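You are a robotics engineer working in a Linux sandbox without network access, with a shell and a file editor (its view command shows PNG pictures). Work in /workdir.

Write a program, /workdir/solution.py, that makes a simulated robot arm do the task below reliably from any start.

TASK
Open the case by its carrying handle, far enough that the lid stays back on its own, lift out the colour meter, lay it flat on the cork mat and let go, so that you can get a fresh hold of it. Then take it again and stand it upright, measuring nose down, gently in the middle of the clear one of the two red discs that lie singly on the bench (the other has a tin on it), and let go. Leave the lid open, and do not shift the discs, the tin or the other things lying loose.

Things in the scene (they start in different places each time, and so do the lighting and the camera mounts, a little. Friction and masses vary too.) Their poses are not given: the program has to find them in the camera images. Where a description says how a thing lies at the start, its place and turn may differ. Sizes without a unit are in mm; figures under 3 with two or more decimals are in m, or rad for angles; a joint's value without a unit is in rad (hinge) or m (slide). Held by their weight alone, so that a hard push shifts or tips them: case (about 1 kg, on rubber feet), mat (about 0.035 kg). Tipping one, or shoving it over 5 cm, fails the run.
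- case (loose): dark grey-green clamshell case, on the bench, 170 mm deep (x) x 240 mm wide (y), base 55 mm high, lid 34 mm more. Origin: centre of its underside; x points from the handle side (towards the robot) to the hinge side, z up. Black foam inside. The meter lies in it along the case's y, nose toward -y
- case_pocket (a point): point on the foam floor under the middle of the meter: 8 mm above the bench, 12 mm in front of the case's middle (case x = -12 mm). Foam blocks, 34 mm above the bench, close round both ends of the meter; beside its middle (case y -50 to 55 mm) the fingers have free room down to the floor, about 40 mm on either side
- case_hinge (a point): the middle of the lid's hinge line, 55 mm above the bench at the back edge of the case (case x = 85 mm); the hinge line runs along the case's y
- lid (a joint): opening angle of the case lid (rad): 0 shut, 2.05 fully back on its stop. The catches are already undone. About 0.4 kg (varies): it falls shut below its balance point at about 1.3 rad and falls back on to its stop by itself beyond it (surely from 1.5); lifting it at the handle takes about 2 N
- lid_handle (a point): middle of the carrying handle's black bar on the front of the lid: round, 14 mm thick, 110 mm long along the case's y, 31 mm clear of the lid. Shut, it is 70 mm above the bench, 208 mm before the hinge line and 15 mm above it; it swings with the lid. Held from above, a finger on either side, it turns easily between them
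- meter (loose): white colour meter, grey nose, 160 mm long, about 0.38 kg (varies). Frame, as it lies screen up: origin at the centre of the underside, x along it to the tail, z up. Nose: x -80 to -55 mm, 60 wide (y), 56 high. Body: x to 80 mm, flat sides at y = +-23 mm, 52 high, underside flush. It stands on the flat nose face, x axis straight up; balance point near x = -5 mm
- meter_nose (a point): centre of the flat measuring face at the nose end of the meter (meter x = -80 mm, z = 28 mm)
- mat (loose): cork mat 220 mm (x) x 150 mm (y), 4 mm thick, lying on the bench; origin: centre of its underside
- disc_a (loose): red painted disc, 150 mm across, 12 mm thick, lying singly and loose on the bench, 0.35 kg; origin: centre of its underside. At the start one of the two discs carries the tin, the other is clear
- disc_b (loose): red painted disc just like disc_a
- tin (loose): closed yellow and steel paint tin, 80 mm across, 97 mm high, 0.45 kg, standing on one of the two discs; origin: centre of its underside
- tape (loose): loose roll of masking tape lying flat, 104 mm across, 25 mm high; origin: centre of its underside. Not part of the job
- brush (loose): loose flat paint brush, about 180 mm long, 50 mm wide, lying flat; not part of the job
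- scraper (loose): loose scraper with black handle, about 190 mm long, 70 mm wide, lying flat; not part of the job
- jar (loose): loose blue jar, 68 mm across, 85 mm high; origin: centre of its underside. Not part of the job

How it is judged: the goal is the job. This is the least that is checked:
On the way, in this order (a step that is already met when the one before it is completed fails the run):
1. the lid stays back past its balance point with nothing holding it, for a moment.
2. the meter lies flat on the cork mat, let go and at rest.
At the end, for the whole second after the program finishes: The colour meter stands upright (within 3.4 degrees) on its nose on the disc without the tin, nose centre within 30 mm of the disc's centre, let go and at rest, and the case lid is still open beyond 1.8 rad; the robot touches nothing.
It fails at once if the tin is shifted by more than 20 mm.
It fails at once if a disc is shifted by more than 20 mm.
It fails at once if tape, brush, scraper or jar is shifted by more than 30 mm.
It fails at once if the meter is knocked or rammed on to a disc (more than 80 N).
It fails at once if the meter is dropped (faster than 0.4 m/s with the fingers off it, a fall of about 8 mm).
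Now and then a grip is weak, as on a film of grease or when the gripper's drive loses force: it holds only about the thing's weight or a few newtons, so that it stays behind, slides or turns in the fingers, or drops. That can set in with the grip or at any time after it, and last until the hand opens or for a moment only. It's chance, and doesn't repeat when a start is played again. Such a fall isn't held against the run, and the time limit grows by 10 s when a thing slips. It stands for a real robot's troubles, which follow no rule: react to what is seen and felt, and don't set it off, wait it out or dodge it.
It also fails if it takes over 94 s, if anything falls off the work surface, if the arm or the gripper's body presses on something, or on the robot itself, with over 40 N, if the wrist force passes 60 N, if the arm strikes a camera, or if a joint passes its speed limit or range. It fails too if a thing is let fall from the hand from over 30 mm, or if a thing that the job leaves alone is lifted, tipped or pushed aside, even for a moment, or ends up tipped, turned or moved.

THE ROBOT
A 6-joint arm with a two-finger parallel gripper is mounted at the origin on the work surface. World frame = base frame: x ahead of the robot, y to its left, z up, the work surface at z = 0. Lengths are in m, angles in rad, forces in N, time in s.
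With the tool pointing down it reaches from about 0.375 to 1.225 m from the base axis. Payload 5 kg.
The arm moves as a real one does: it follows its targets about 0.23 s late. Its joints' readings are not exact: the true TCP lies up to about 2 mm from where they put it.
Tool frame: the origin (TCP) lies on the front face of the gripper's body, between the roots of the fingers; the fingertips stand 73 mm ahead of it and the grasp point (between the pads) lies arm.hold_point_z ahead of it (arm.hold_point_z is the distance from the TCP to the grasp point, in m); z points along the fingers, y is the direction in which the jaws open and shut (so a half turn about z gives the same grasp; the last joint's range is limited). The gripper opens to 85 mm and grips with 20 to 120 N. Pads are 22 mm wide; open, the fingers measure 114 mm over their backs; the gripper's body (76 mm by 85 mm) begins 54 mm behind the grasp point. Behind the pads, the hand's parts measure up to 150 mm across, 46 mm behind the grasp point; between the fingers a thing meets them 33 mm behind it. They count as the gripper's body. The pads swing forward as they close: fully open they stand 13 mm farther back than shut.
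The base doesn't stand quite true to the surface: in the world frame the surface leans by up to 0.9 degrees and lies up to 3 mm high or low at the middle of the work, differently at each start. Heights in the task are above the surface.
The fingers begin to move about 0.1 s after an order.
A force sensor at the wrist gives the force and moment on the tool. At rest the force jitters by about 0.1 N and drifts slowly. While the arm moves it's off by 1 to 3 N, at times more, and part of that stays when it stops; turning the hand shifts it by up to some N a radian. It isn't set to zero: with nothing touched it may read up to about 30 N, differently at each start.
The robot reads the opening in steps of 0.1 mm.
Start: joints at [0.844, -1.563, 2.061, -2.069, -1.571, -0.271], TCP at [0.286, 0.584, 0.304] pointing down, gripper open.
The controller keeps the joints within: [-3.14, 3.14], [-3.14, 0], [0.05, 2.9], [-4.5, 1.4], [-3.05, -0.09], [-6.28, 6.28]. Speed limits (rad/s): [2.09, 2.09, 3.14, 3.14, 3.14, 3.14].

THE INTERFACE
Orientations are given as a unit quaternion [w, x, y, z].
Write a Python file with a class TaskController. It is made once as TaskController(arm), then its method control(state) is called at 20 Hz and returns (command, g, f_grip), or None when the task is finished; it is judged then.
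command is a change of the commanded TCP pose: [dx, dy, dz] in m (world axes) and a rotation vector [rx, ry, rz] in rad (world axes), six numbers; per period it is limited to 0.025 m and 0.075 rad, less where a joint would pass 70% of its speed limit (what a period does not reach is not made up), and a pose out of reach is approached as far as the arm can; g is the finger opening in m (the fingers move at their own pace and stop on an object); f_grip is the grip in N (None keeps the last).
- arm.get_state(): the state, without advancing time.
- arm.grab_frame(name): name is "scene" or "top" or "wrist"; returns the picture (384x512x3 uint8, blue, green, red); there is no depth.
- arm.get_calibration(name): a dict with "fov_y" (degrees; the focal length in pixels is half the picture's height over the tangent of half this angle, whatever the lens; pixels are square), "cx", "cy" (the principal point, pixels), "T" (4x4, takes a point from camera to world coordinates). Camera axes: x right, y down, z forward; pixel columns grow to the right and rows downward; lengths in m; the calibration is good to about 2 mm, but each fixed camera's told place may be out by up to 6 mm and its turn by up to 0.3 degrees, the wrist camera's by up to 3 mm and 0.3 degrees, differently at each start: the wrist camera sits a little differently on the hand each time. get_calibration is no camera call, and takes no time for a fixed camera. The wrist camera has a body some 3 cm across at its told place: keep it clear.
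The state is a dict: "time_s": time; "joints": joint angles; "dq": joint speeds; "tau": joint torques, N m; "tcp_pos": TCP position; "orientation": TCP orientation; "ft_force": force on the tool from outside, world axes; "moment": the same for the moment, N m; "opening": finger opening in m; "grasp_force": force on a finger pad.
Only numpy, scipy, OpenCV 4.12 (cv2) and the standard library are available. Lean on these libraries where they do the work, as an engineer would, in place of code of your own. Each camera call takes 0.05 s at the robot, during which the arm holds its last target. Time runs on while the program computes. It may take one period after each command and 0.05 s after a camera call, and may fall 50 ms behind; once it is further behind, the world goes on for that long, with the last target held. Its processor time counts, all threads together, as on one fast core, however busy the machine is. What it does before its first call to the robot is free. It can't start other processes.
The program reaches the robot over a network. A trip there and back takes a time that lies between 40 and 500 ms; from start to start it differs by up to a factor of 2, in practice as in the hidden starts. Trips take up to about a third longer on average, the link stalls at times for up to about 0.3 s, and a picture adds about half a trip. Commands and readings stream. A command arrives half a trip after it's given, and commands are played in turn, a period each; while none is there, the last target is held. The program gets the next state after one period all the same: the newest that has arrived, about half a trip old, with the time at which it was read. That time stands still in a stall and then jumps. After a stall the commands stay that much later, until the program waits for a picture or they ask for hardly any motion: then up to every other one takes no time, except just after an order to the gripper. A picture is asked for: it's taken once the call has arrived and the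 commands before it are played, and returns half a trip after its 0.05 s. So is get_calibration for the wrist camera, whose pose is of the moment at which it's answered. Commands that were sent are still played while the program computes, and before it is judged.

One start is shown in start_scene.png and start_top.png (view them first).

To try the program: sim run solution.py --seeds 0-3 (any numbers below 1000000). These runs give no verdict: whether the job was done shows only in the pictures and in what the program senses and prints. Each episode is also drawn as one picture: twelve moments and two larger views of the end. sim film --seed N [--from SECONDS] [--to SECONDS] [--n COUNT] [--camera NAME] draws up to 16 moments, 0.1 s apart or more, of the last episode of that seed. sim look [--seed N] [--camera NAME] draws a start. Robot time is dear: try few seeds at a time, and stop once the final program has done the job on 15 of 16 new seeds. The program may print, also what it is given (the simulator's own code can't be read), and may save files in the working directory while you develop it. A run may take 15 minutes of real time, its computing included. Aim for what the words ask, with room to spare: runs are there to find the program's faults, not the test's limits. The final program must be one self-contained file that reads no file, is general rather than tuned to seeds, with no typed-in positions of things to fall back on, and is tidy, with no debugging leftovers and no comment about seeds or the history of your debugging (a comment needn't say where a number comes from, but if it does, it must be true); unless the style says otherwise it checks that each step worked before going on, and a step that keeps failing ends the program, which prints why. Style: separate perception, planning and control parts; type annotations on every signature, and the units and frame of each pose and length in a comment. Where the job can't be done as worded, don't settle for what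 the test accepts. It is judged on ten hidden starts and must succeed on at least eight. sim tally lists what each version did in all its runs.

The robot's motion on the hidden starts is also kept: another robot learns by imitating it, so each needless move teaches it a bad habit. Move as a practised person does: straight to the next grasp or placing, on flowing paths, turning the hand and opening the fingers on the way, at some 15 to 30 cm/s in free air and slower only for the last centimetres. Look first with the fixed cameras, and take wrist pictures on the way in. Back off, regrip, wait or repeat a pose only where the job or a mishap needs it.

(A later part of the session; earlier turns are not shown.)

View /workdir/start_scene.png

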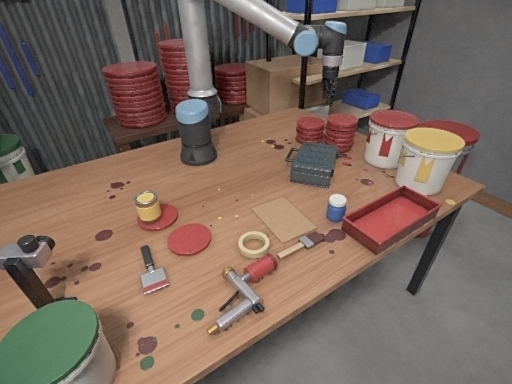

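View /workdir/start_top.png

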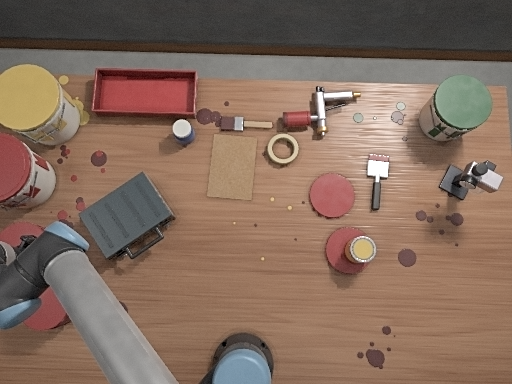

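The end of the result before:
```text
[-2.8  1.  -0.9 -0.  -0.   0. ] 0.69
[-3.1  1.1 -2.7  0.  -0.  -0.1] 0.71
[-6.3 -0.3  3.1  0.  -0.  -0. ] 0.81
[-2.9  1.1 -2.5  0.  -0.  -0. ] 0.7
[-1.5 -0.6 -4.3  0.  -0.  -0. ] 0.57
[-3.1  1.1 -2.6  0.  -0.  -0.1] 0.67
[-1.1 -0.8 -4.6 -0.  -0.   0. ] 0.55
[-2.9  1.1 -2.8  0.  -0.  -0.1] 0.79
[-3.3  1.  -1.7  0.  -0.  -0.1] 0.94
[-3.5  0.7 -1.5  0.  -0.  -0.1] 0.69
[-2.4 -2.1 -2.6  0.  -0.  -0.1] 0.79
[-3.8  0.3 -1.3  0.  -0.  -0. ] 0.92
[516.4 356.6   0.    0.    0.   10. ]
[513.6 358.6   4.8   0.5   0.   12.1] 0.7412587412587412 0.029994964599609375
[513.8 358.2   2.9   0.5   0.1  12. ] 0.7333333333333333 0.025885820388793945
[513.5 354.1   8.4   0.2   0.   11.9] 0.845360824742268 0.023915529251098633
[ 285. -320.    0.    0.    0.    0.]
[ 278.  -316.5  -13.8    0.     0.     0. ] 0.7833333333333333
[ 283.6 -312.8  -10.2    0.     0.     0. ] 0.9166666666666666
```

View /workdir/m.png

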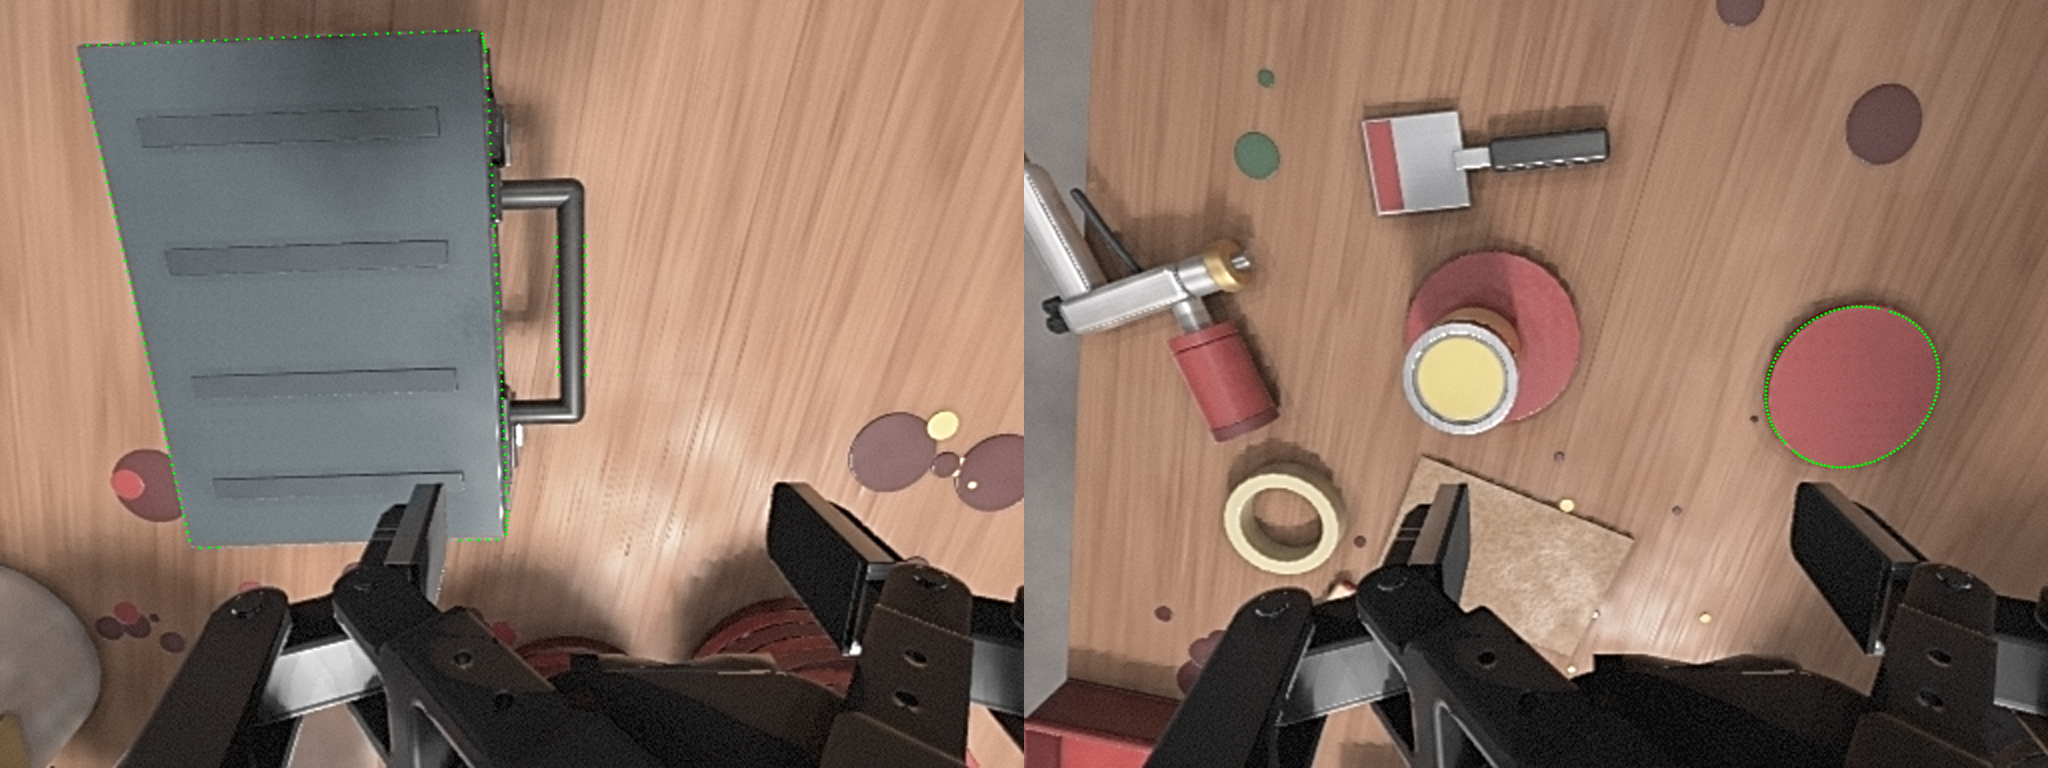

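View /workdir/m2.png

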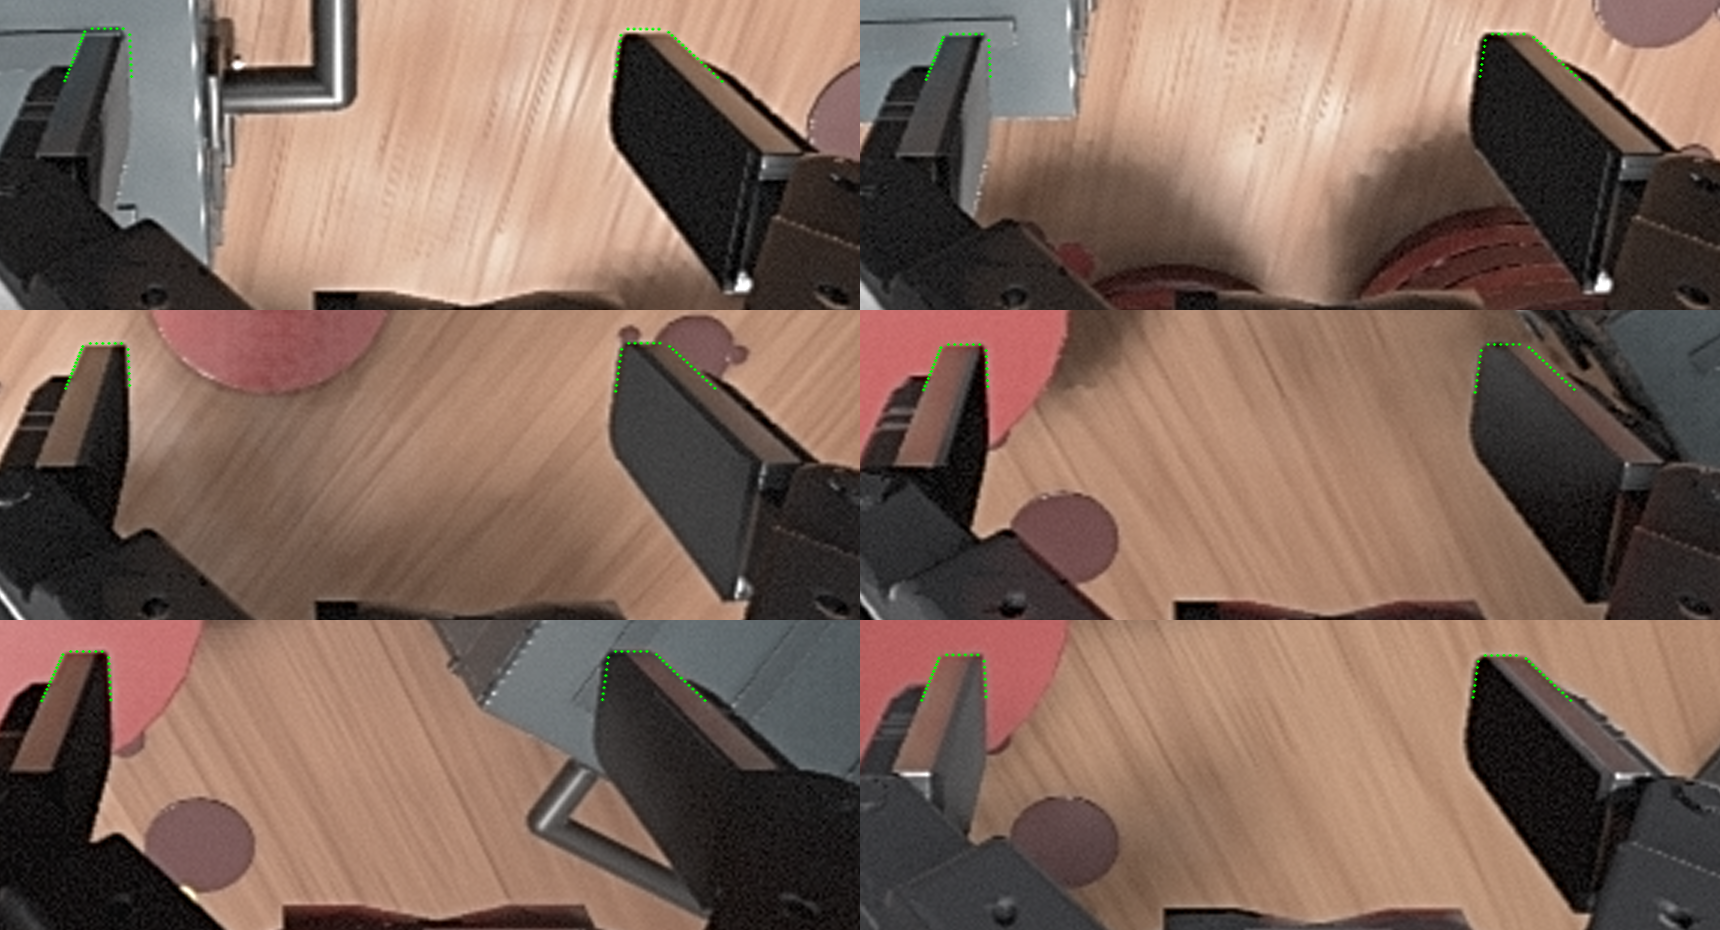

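```bash
cd /workdir; cat > survey_tail.py <<'E'
import pickle
class TaskController:
    def __init__(s,arm): s.arm=arm;s.r=None;s.log=[];s.pics=[];s.ph=''
    def control(s,st):
        if s.r is None: s.r=Robot(s.arm,st);s.g=s.run()
        s.r.state=st
        c=next(s.g,None)
        s.log.append((st,s.r.commanded.copy(),s.ph))
        if c is None or len(s.log)%40==0: pickle.dump((s.log,s.pics),open('/workdir/data/survey2.pkl','wb'))
        return c
    def pic(s,n):
        s.pics.append((n,s.arm.grab_frame(n),s.arm.get_calibration(n),s.r.tool(),s.r.state));p=s.pics[-1]
        return View(p[1],p[2],p[2]['T'],[b.at(p[3]) for b in hand_screens(p[4]['opening'])])
    def touch(s):
        r=s.r;r.grip=25;yield from r.hold(10);f0=r.state['ft_force'][2]
        for i in range(50):
            yield r.step(r.target-[0,0,.0005,0,0])
            if r.state['ft_force'][2]-f0>2.5:break
        print('touch',transform(r.tool(),[0,0,HOLD_Z]))
        yield r.step(r.target+[0,0,r.tool()[2,3]-r.commanded[2,3],0,0]);yield from r.hold(8)
    def run(s):
        r=s.r
        v=s.pic('top')
        case=spot_case(v);mat=spot_mat(v);d=spot_discs(v)[0]
        H=lambda p:np.r_[transform(case,p),bearing(case[:,0])-np.pi/2,0]
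        yield from r.move(H([-.1,.035,.23]));yield from r.hold(9)
        case,sup=fit_case(s.pic('wrist'),case);print(case,sup)
        r.opening=.03;s.ph='down'
        yield from r.move(H(HANDLE+[0,0,.08]),H(HANDLE+[0,0,.003]));yield from r.hold(5)
        r.opening=0;s.ph='close';yield from r.hold(12);s.ph='swing'
        arc=np.array([H(HINGE+turn('y',a)@(HANDLE-HINGE)+[0,0,.003]) for a in np.linspace(0,1.98,60)])
        for h in timed(arc,.18):yield r.step(h)
        yield from r.hold(6);r.opening=.04;s.ph='rel';yield from r.hold(8)
        r.opening=.075
        yield from r.move(r.target+[0,0,.06,0,0],H([.05,0,.26]),H([-.012,0,.16]));yield from r.hold(9);s.pic('wrist');s.pic('top');s.pic('scene')
        s.ph='down2';yield from r.move(H([-.012,-.005,.04]));yield from r.hold(5)
        s.ph='close2';r.opening=0;r.grip=60;yield from r.hold(14);s.pic('wrist');s.ph='lift'
        h=bearing(mat[:,0])-np.pi;M=lambda p,t=0:np.r_[transform(mat,p),h,t]
        yield from r.move(H([-.012,-.005,.15]),M([0,0,.15]),M([-.005,0,.09]));yield from r.hold(9);s.pic('wrist')
        yield from r.move(M([-.005,0,.052]));s.ph='touch';yield from s.touch()
        s.ph='rel2';r.opening=.085;yield from r.hold(10)
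        yield from r.move(M([.01,0,.09],.1),M([.1,0,.09],.785));yield from r.hold(9);s.pic('wrist');s.pic('top');s.pic('scene')
        s.ph='down3';yield from r.move(M([.063,0,.042],.785));yield from r.hold(5)
        s.ph='close3';r.opening=0;r.grip=100;yield from r.hold(14);s.pic('wrist');s.ph='lift3'
        D=lambda z,b=0:np.r_[d[:2,3]+b*np.array([np.cos(-2),np.sin(-2)]),z,-2,-.785]
        yield from r.move(M([.04,0,.15],.3),D(.22),D(.19));yield from r.hold(9);s.pic('wrist')
        yield from r.move(D(.165));s.ph='touch2';yield from s.touch();s.pic('wrist')
        s.ph='rel3';r.opening=.085;yield from r.hold(10)
        yield from r.move(D(.21,.06));yield from r.hold(9);s.pic('wrist');s.pic('top');s.pic('scene')
E
cat src/a_base.py src/b_top.py src/c_fit.py src/d_path.py src/e_robot.py survey_tail.py > survey.py; sim run survey.py --seeds 0
python3 - <<'E'
import pickle,cv2,numpy as np
np.set_printoptions(precision=1,suppress=True,linewidth=200)
L,P=pickle.load(open('data/survey2.pkl','rb'))
I=[p[1] for p in P if p[0]=='wrist'][1:]+[p[1] for p in P if p[0]!='wrist'][3:]
I+=[I[0]*0]*12
cv2.imwrite('m.png',np.vstack([np.hstack(I[k*4:k*4+4]) for k in range(3)]))
for i,(st,c,ph) in enumerate(L):
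    if ph[:3] in('clo','swi','tou') and i%2==0:print(ph,round(st['time_s'],2),st['tcp_pos']*1e3,(st['ft_force']-L[0][0]['ft_force']),round(st['opening']*1e3,1),round(st['grasp_force']))
E
```

View /workdir/m.png

```text
seed 0: stopped at 31.69 s: the force at the wrist passed 60 N (31.69 s, 0.16 s of it while the program computed)
  peaks (forces smoothed over 0.04 s; joint_speed as a share of its limit): {'wrist_N': 61.04, 'joint_speed': 0.5}
  printed:
    [[ 9.79386249e-01 -2.01996431e-01 -1.29025350e-04  5.12641814e-01]
     [ 2.01996364e-01  9.79386186e-01 -4.09930371e-04  3.60254574e-01]
     [ 2.09170118e-04  3.75417517e-04  9.99999908e-01  5.27695907e-03]
     [ 0.00000000e+00  0.00000000e+00  0.00000000e+00  1.00000000e+00]] 0.8333333333333334
    touch [ 0.53857383 -0.06762746  0.04309339]
    touch [ 0.28495986 -0.31984754  0.15670016]
seed 0 drawn, picture: /workdir/pics/film_5_0.png
1 run
close 5.12 [392.2 335.4 135. ] [-0.8 -1.1 -0.7] 30.0 0
close 5.22 [392.2 335.4 133.4] [ 0.4 -1.4  0.1] 30.0 0
close 5.33 [392.2 335.4 132.6] [ 0.2 -1.  -0.3] 26.4 0
close 5.42 [392.2 335.4 132.4] [-1.2 -1.3  4. ] 13.1 20
close 5.52 [392.2 335.4 132.3] [-3.1 -2.5  6.2] 13.1 21
close 5.62 [392.2 335.4 132.3] [-3.6 -2.7  7.1] 13.1 21
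swing 5.72 [392.2 335.4 132.3] [-3.8 -2.9  7.5] 13.1 22
swing 5.83 [392.2 335.4 132.3] [-3.8 -2.9  7.5] 13.1 22
swing 5.92 [392.2 335.4 132.4] [-1.1 -1.8  2.4] 13.1 21
swing 6.03 [392.3 335.4 134.1] [ 1.3 -0.  -2.2] 13.1 21
swing 6.12 [392.8 335.5 139.4] [ 0.1 -0.5 -3.5] 13.1 21
swing 6.22 [394.2 335.7 149.2] [-4.9 -4.3 -2.5] 13.1 21
swing 6.33 [396.9 336.3 162.6] [-6.8 -3.9 -0.3] 13.1 20
swing 6.42 [401.5 337.3 178. ] [-6.9 -3.  -2.7] 13.1 20
swing 6.53 [407.3 338.5 194. ] [-7.5 -4.6 -0.7] 13.1 20
swing 6.62 [413.8 339.9 208.5] [-7. -3. -0.] 13.1 20
swing 6.72 [423.  341.8 225.2] [-6.  -3.6  2. ] 13.1 20
swing 6.83 [432.7 343.8 239.9] [-6.3 -4.2  2.5] 13.1 20
swing 6.92 [443.5 346.1 253.7] [-9.9 -3.4  5.1] 13.1 20
swing 7.02 [454.5 348.3 265.6] [-9.5 -4.3  6.2] 13.1 20
swing 7.12 [468.5 351.2 278.4] [-11.   -4.3   9.5] 13.1 20
swing 7.22 [482.5 354.1 289.2] [-12.6  -4.8  13.5] 13.1 20
swing 7.33 [497.4 357.2 298.9] [-7.9 -4.8 12.5] 13.1 20
swing 7.42 [511.7 360.1 306.5] [-14.   -7.5  20.2] 13.1 21
swing 7.52 [528.  363.4 313.7] [-7.6 -8.4 19.8] 13.1 21
swing 7.62 [544.8 366.8 319.5] [-10.2 -10.6  28.2] 13.1 22
swing 7.72 [562.1 370.3 324.1] [-4.4 -9.5 25.1] 13.1 22
swing 7.82 [579.5 373.8 326.6] [-2.7 -9.6 29. ] 13.1 23
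swing 7.92 [598.4 377.6 327.5] [-0.9 -8.9 31.5] 13.1 23
swing 8.03 [615.8 381.1 326.8] [  3.2 -10.2  22.4] 13.1 22
swing 8.12 [633.1 384.6 324.5] [  4.  -10.5  27.5] 13.1 23
swing 8.22 [649.6 388.  321. ] [ 7.  -9.2 26. ] 13.1 23
swing 8.32 [663.  390.6 317. ] [  8.8 -10.3  24.4] 13.1 23
swing 8.42 [674.6 393.  312.8] [ 9.9 -9.2 22.6] 13.1 23
swing 8.52 [683.  394.7 309.3] [11.1 -7.5 20.9] 13.1 23
swing 8.62 [688.2 395.7 306.8] [11.5 -9.6 20. ] 13.1 24
close2 13.05 [501.8 353.  101.9] [ 0.2 -1.3 -0. ] 75.0 0
close2 13.15 [501.9 353.  100.3] [ 0.5 -1.2 -0. ] 75.0 0
close2 13.24 [501.9 352.9  99.7] [ 0.3 -0.9 -0.2] 72.6 0
close2 13.35 [503.2 353.3 100.4] [10.6  0.7 10.8] 57.3 5
close2 13.45 [504.3 353.5 101.3] [ 0.5 -4.2 39.8] 45.5 56
close2 13.55 [504.2 353.5 101.4] [ 4.3 -2.4 30.8] 45.5 56
close2 13.64 [503.8 353.4 100.9] [9.6 1.1 6.9] 45.4 64
touch 18.38 [538.6 -67.7 123.8] [ 0.1 -0.1 -3.4] 45.1 70
touch 18.51 [538.5 -67.6 114. ] [-1.  -0.3 -5.4] 45.1 70
touch 18.62 [538.4 -67.6 109.4] [-0.8  0.1 -4.9] 45.1 70
touch 18.72 [538.5 -67.6 107.3] [-0.5 -0.4 -4.7] 45.1 70
touch 18.82 [538.5 -67.6 106.3] [-0.8  0.1 -4.6] 45.1 70
touch 18.92 [538.5 -67.6 105.9] [-0.5 -0.5 -4.6] 45.1 70
touch 19.02 [538.5 -67.6 105.8] [-0.6 -0.7 -4.6] 45.1 70
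touch 19.11 [538.5 -67.6 105.7] [-0.6 -0.7 -4.5] 45.1 70
touch 19.22 [538.5 -67.6 105.5] [-0.8 -0.5 -4.2] 45.1 70
touch 19.32 [538.5 -67.6 105. ] [-0.8 -0.7 -4.7] 45.1 70
touch 19.42 [538.5 -67.6 104.2] [-0.7 -0.6 -4.7] 45.1 70
touch 19.52 [538.5 -67.6 103.3] [-0.6 -0.6 -4.3] 45.1 70
touch 19.61 [538.5 -67.6 102.4] [-0.4 -0.2 -4.9] 45.1 70
touch 19.72 [538.5 -67.6 101.3] [-1.  -0.6 -4.3] 45.1 70
touch 19.8 [538.5 -67.6 100.5] [-0.9 -0.3 -4.5] 45.1 70
touch 19.91 [538.5 -67.6  99.4] [-0.8 -0.7 -4.5] 45.1 70
touch 20.01 [538.5 -67.6  98.4] [-0.7 -0.4 -4.7] 45.1 70
touch 20.12 [538.5 -67.6  97.3] [-0.2 -0.6 -3.2] 45.1 70
touch 20.21 [538.7 -67.7  96.6] [-1.6  1.3  7.3] 45.1 72
touch 20.32 [539.1 -67.8  96.1] [-16.1   5.1  43.6] 45.1 76
touch 20.42 [539.6 -68.   96.1] [-18.3   6.4  51. ] 45.1 77
touch 20.52 [539.4 -67.9  96.4] [1.3 0.2 9.8] 45.1 72
close3 24.5 [647.2 -77.2  83.7] [-0.7 -1.1  0.5] 85.0 0
close3 24.61 [645.7 -77.1  81.8] [-0.2 -0.5  0.8] 85.0 0
close3 24.72 [645.  -77.   80.8] [-1.1 -0.6  0.3] 81.5 0
close3 24.82 [644.7 -77.   80.4] [-0.8 -0.5  0.3] 68.2 0
close3 24.92 [644.5 -77.   80.3] [-0.6 -0.5  0.5] 53.6 0
close3 25.02 [644.7 -77.1  80.5] [-0.7 -0.3  6. ] 44.9 102
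close3 25.12 [644.7 -77.1  80.5] [ 0.4 -0.8  7. ] 44.9 102
touch2 29.7 [ 269.1 -354.6  212.5] [ 0.5 -0.8 -6.2] 44.8 102
touch2 29.79 [ 269.1 -354.5  208.1] [-0.3  0.1 -5.3] 44.8 102
touch2 29.9 [ 269.1 -354.5  205.1] [ 0.3 -0.5 -5.8] 44.8 102
touch2 29.99 [ 269.1 -354.5  203.9] [-0.  -0.3 -5.3] 44.8 102
touch2 30.1 [ 269.1 -354.5  203.3] [-0.2 -1.  -4.6] 44.8 102
touch2 30.15 [ 269.1 -354.5  203.2] [-0.2 -0.9 -4.7] 44.8 102
touch2 30.15 [ 269.1 -354.5  203.2] [-0.2 -0.9 -4.7] 44.8 102
touch2 30.4 [ 269.1 -354.5  203. ] [ 0.  -0.8 -4.8] 44.8 102
```

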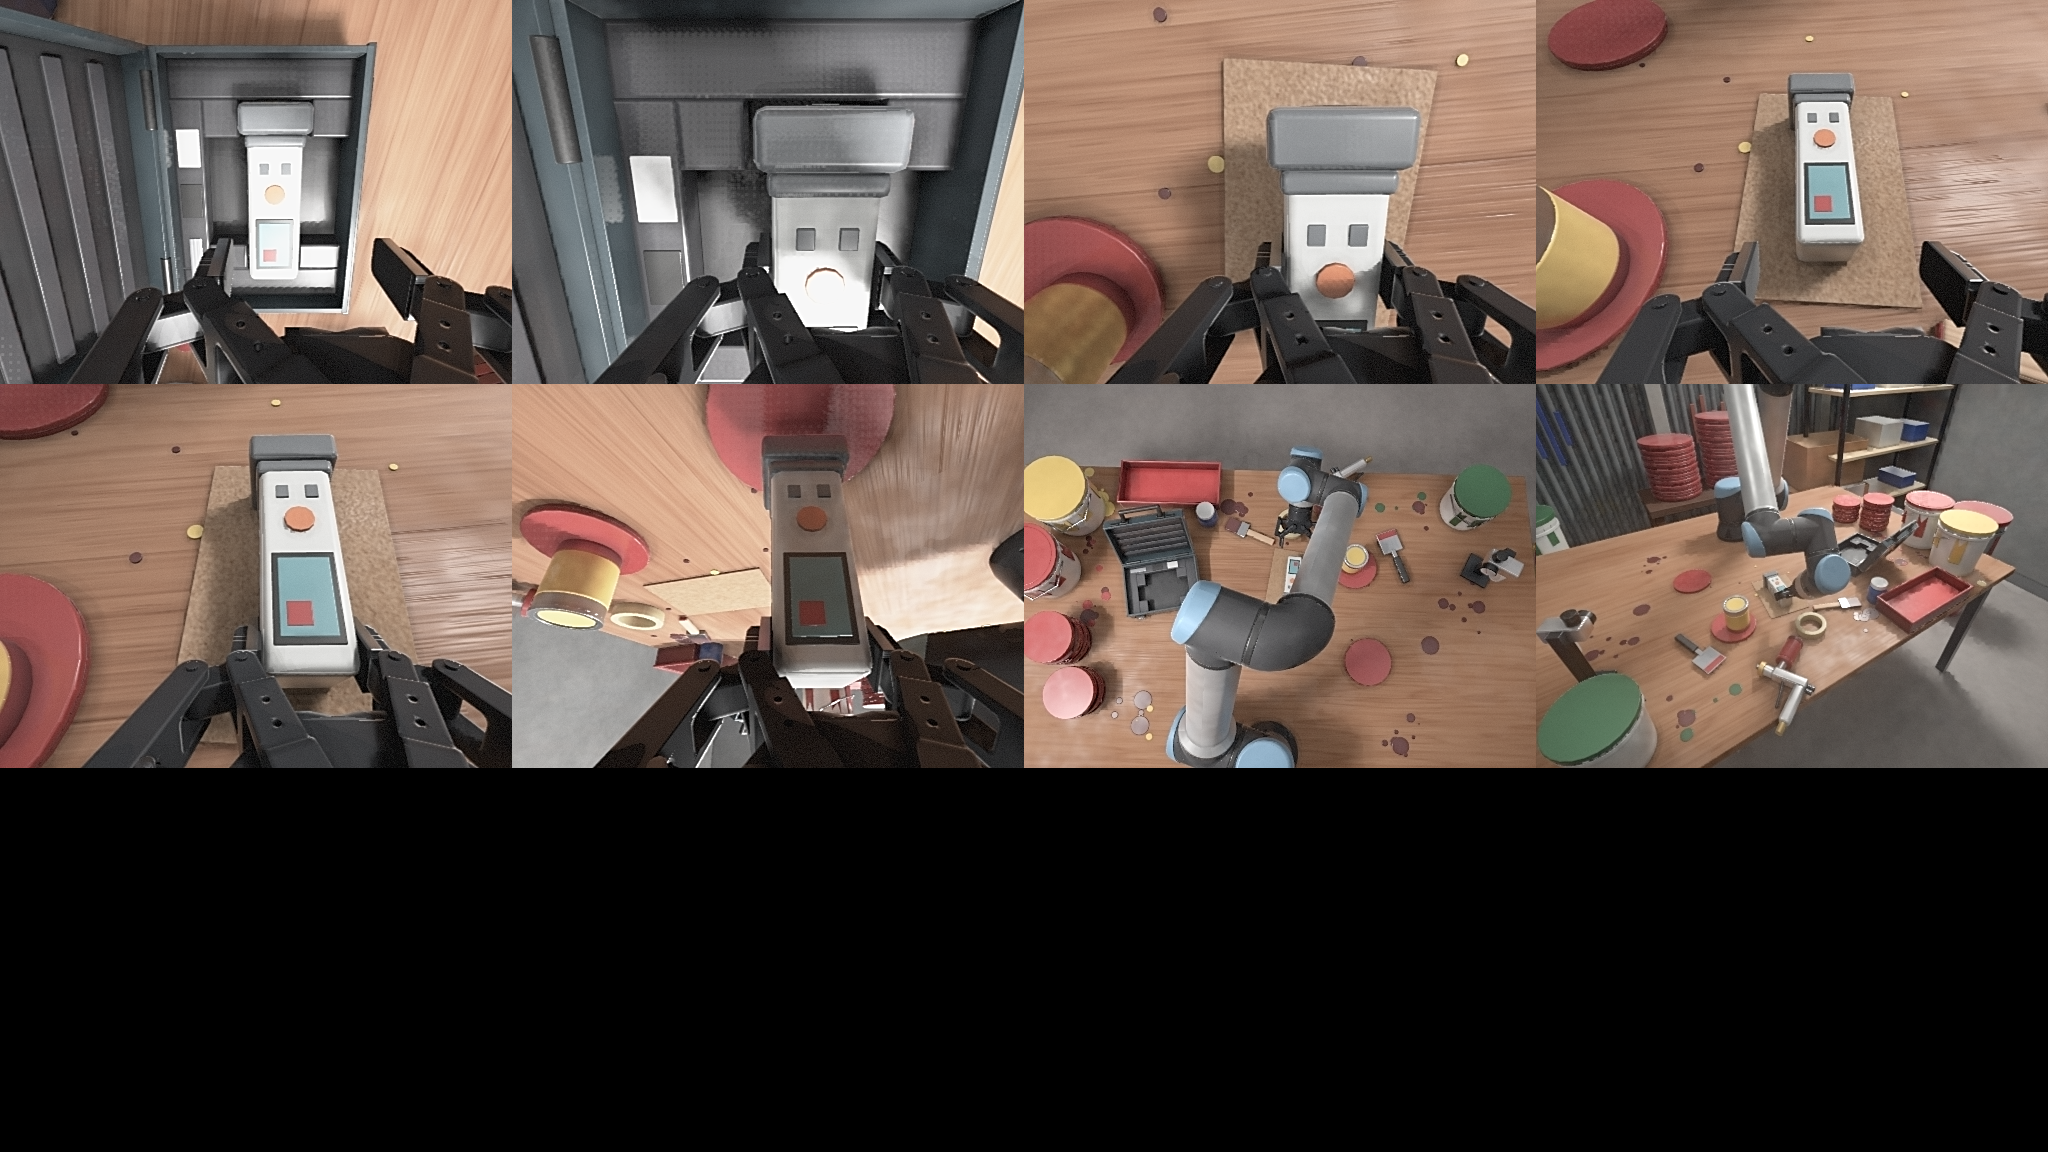

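```bash
cd /workdir; cat > t5.py <<'E'
exec(''.join(open(f).read() for f in('src/a_base.py','src/b_top.py','src/c_fit.py','viz.py')))
import pickle
L,P=pickle.load(open('data/survey2.pkl','rb'))
W=[p for p in P if p[0]=='wrist']
h=bearing(W[3][3][:,0])+np.pi
M=make_pose([.5386,-.0676,.0100],turn('z',h))@make_pose([.005,0,0],np.eye(3))
O=[]
for i in (3,4,5):
    _,im,c,tool,st=W[i];v=View(im,c,c['T'])
    g=np.dstack(np.meshgrid(np.arange(-100,100,.125),np.arange(-26,26,.125)))/1e3;g=np.dstack([g,np.full(g.shape[:2],.052)])
    o=cv2.remap(im,v.project(transform(M,g)).astype('f'),None,cv2.INTER_CUBIC)
    for x in range(-100,100,10):cv2.putText(o,f'|{x}',((x+100)*8-2,14),0,.4,(0,255,0))
    O.append(o)
cv2.imwrite('m.png',np.vstack(O))
cv2.imwrite('m2.png',cv2.resize(np.hstack([W[3][1][30:330,220:420],W[5][1][30:330,220:400],W[4][1][:300,:150]]),None,fx=3.5,fy=3.5,interpolation=cv2.INTER_CUBIC))
E
python3 t5.py
```

View /workdir/m.png

View /workdir/m2.png

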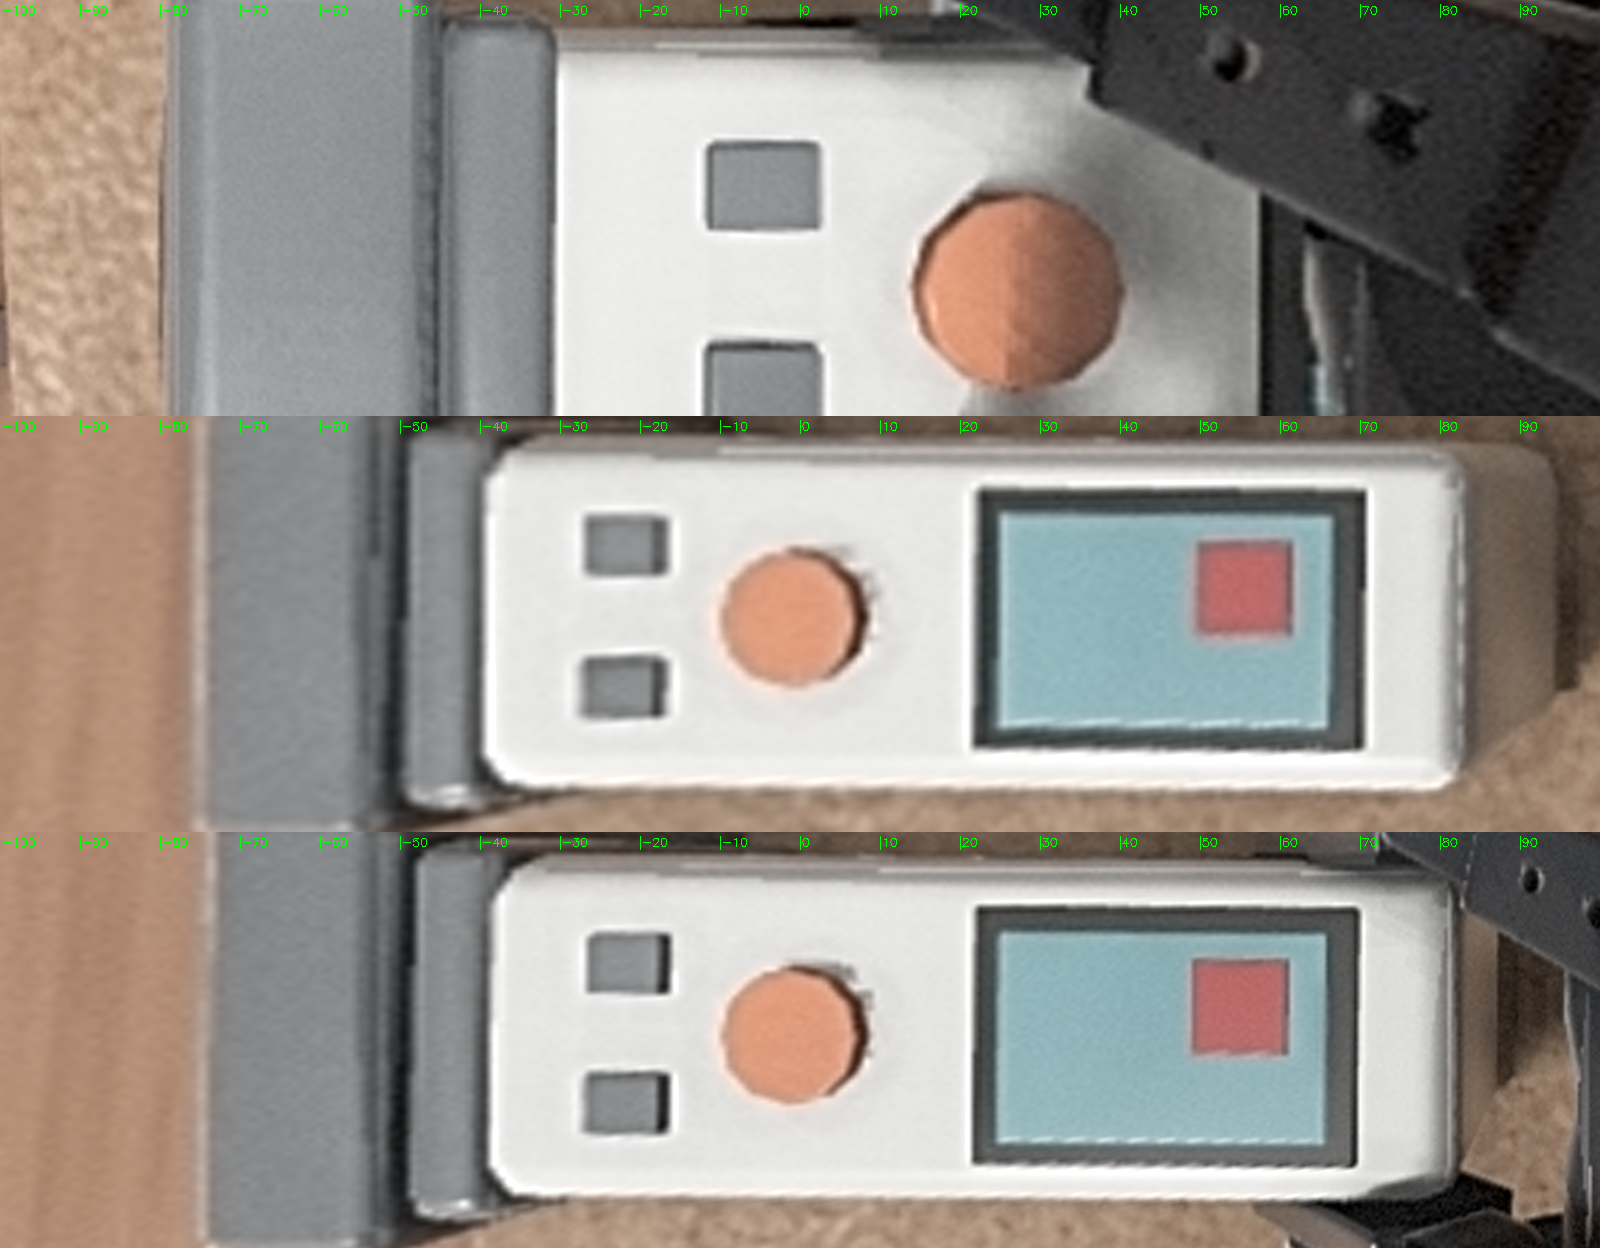

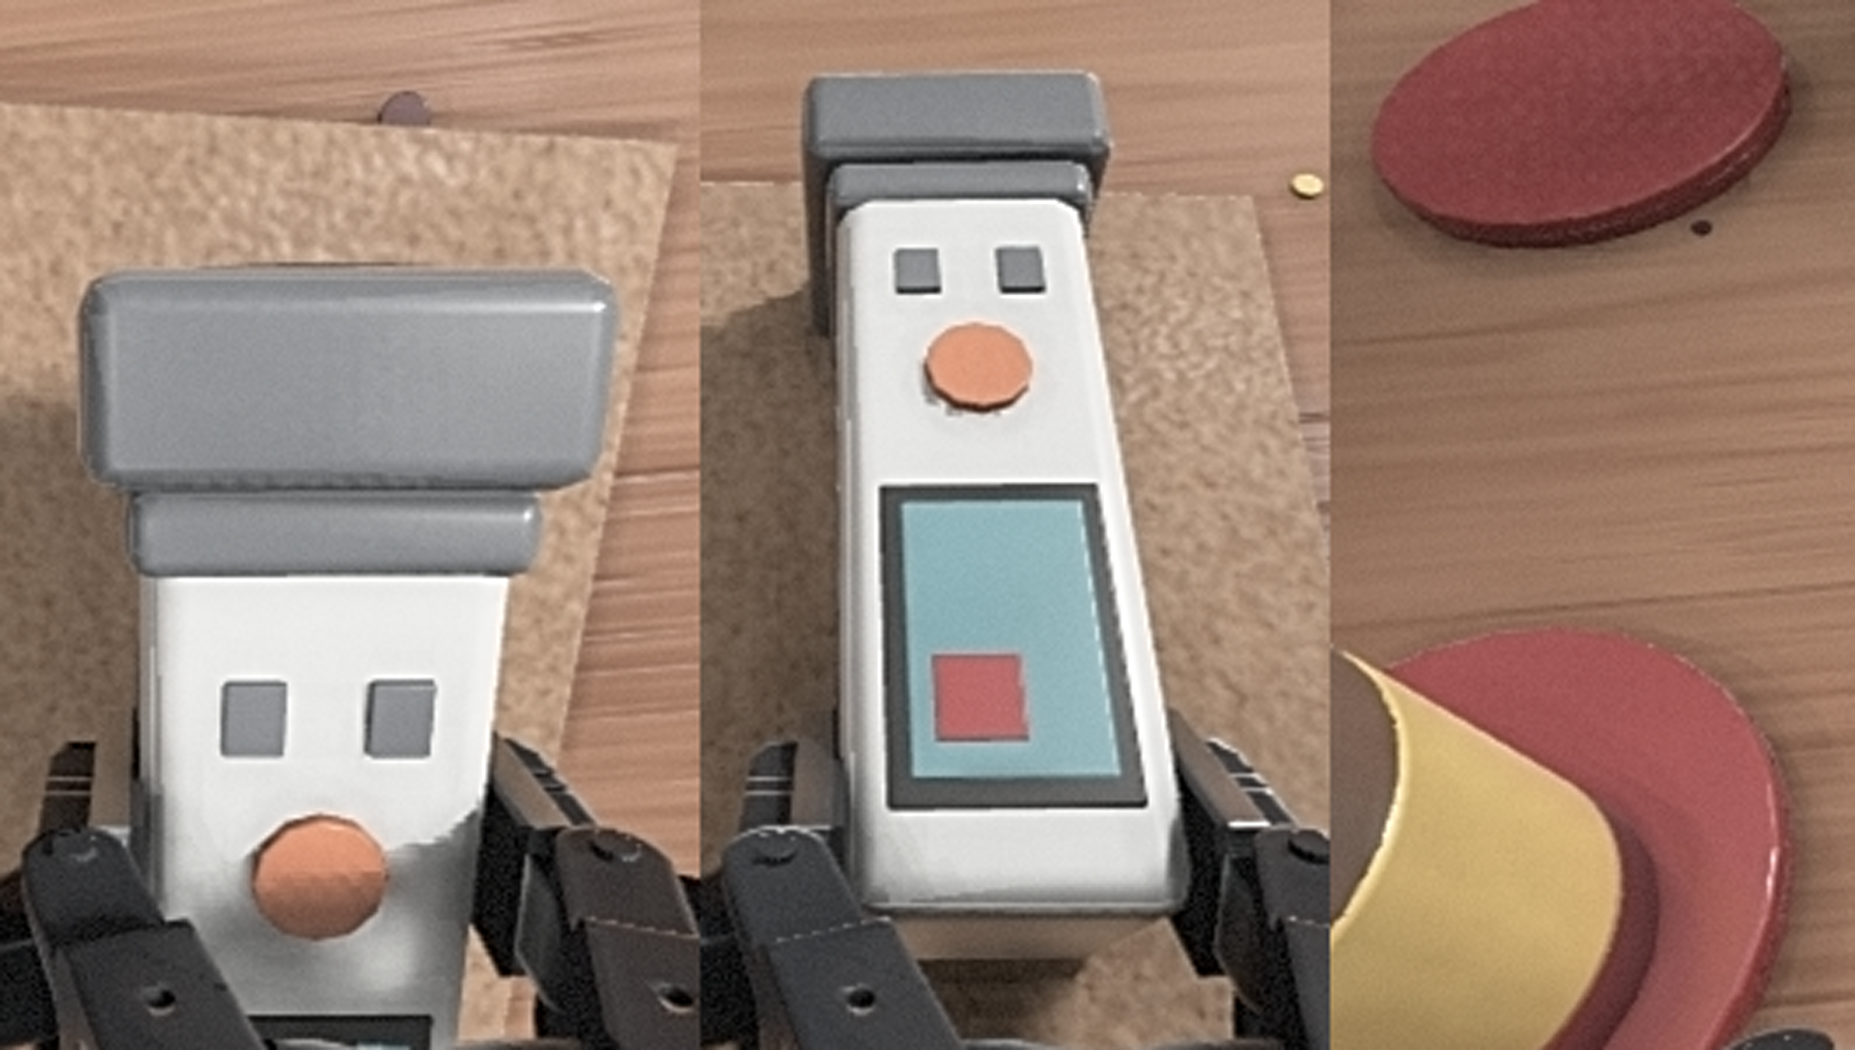

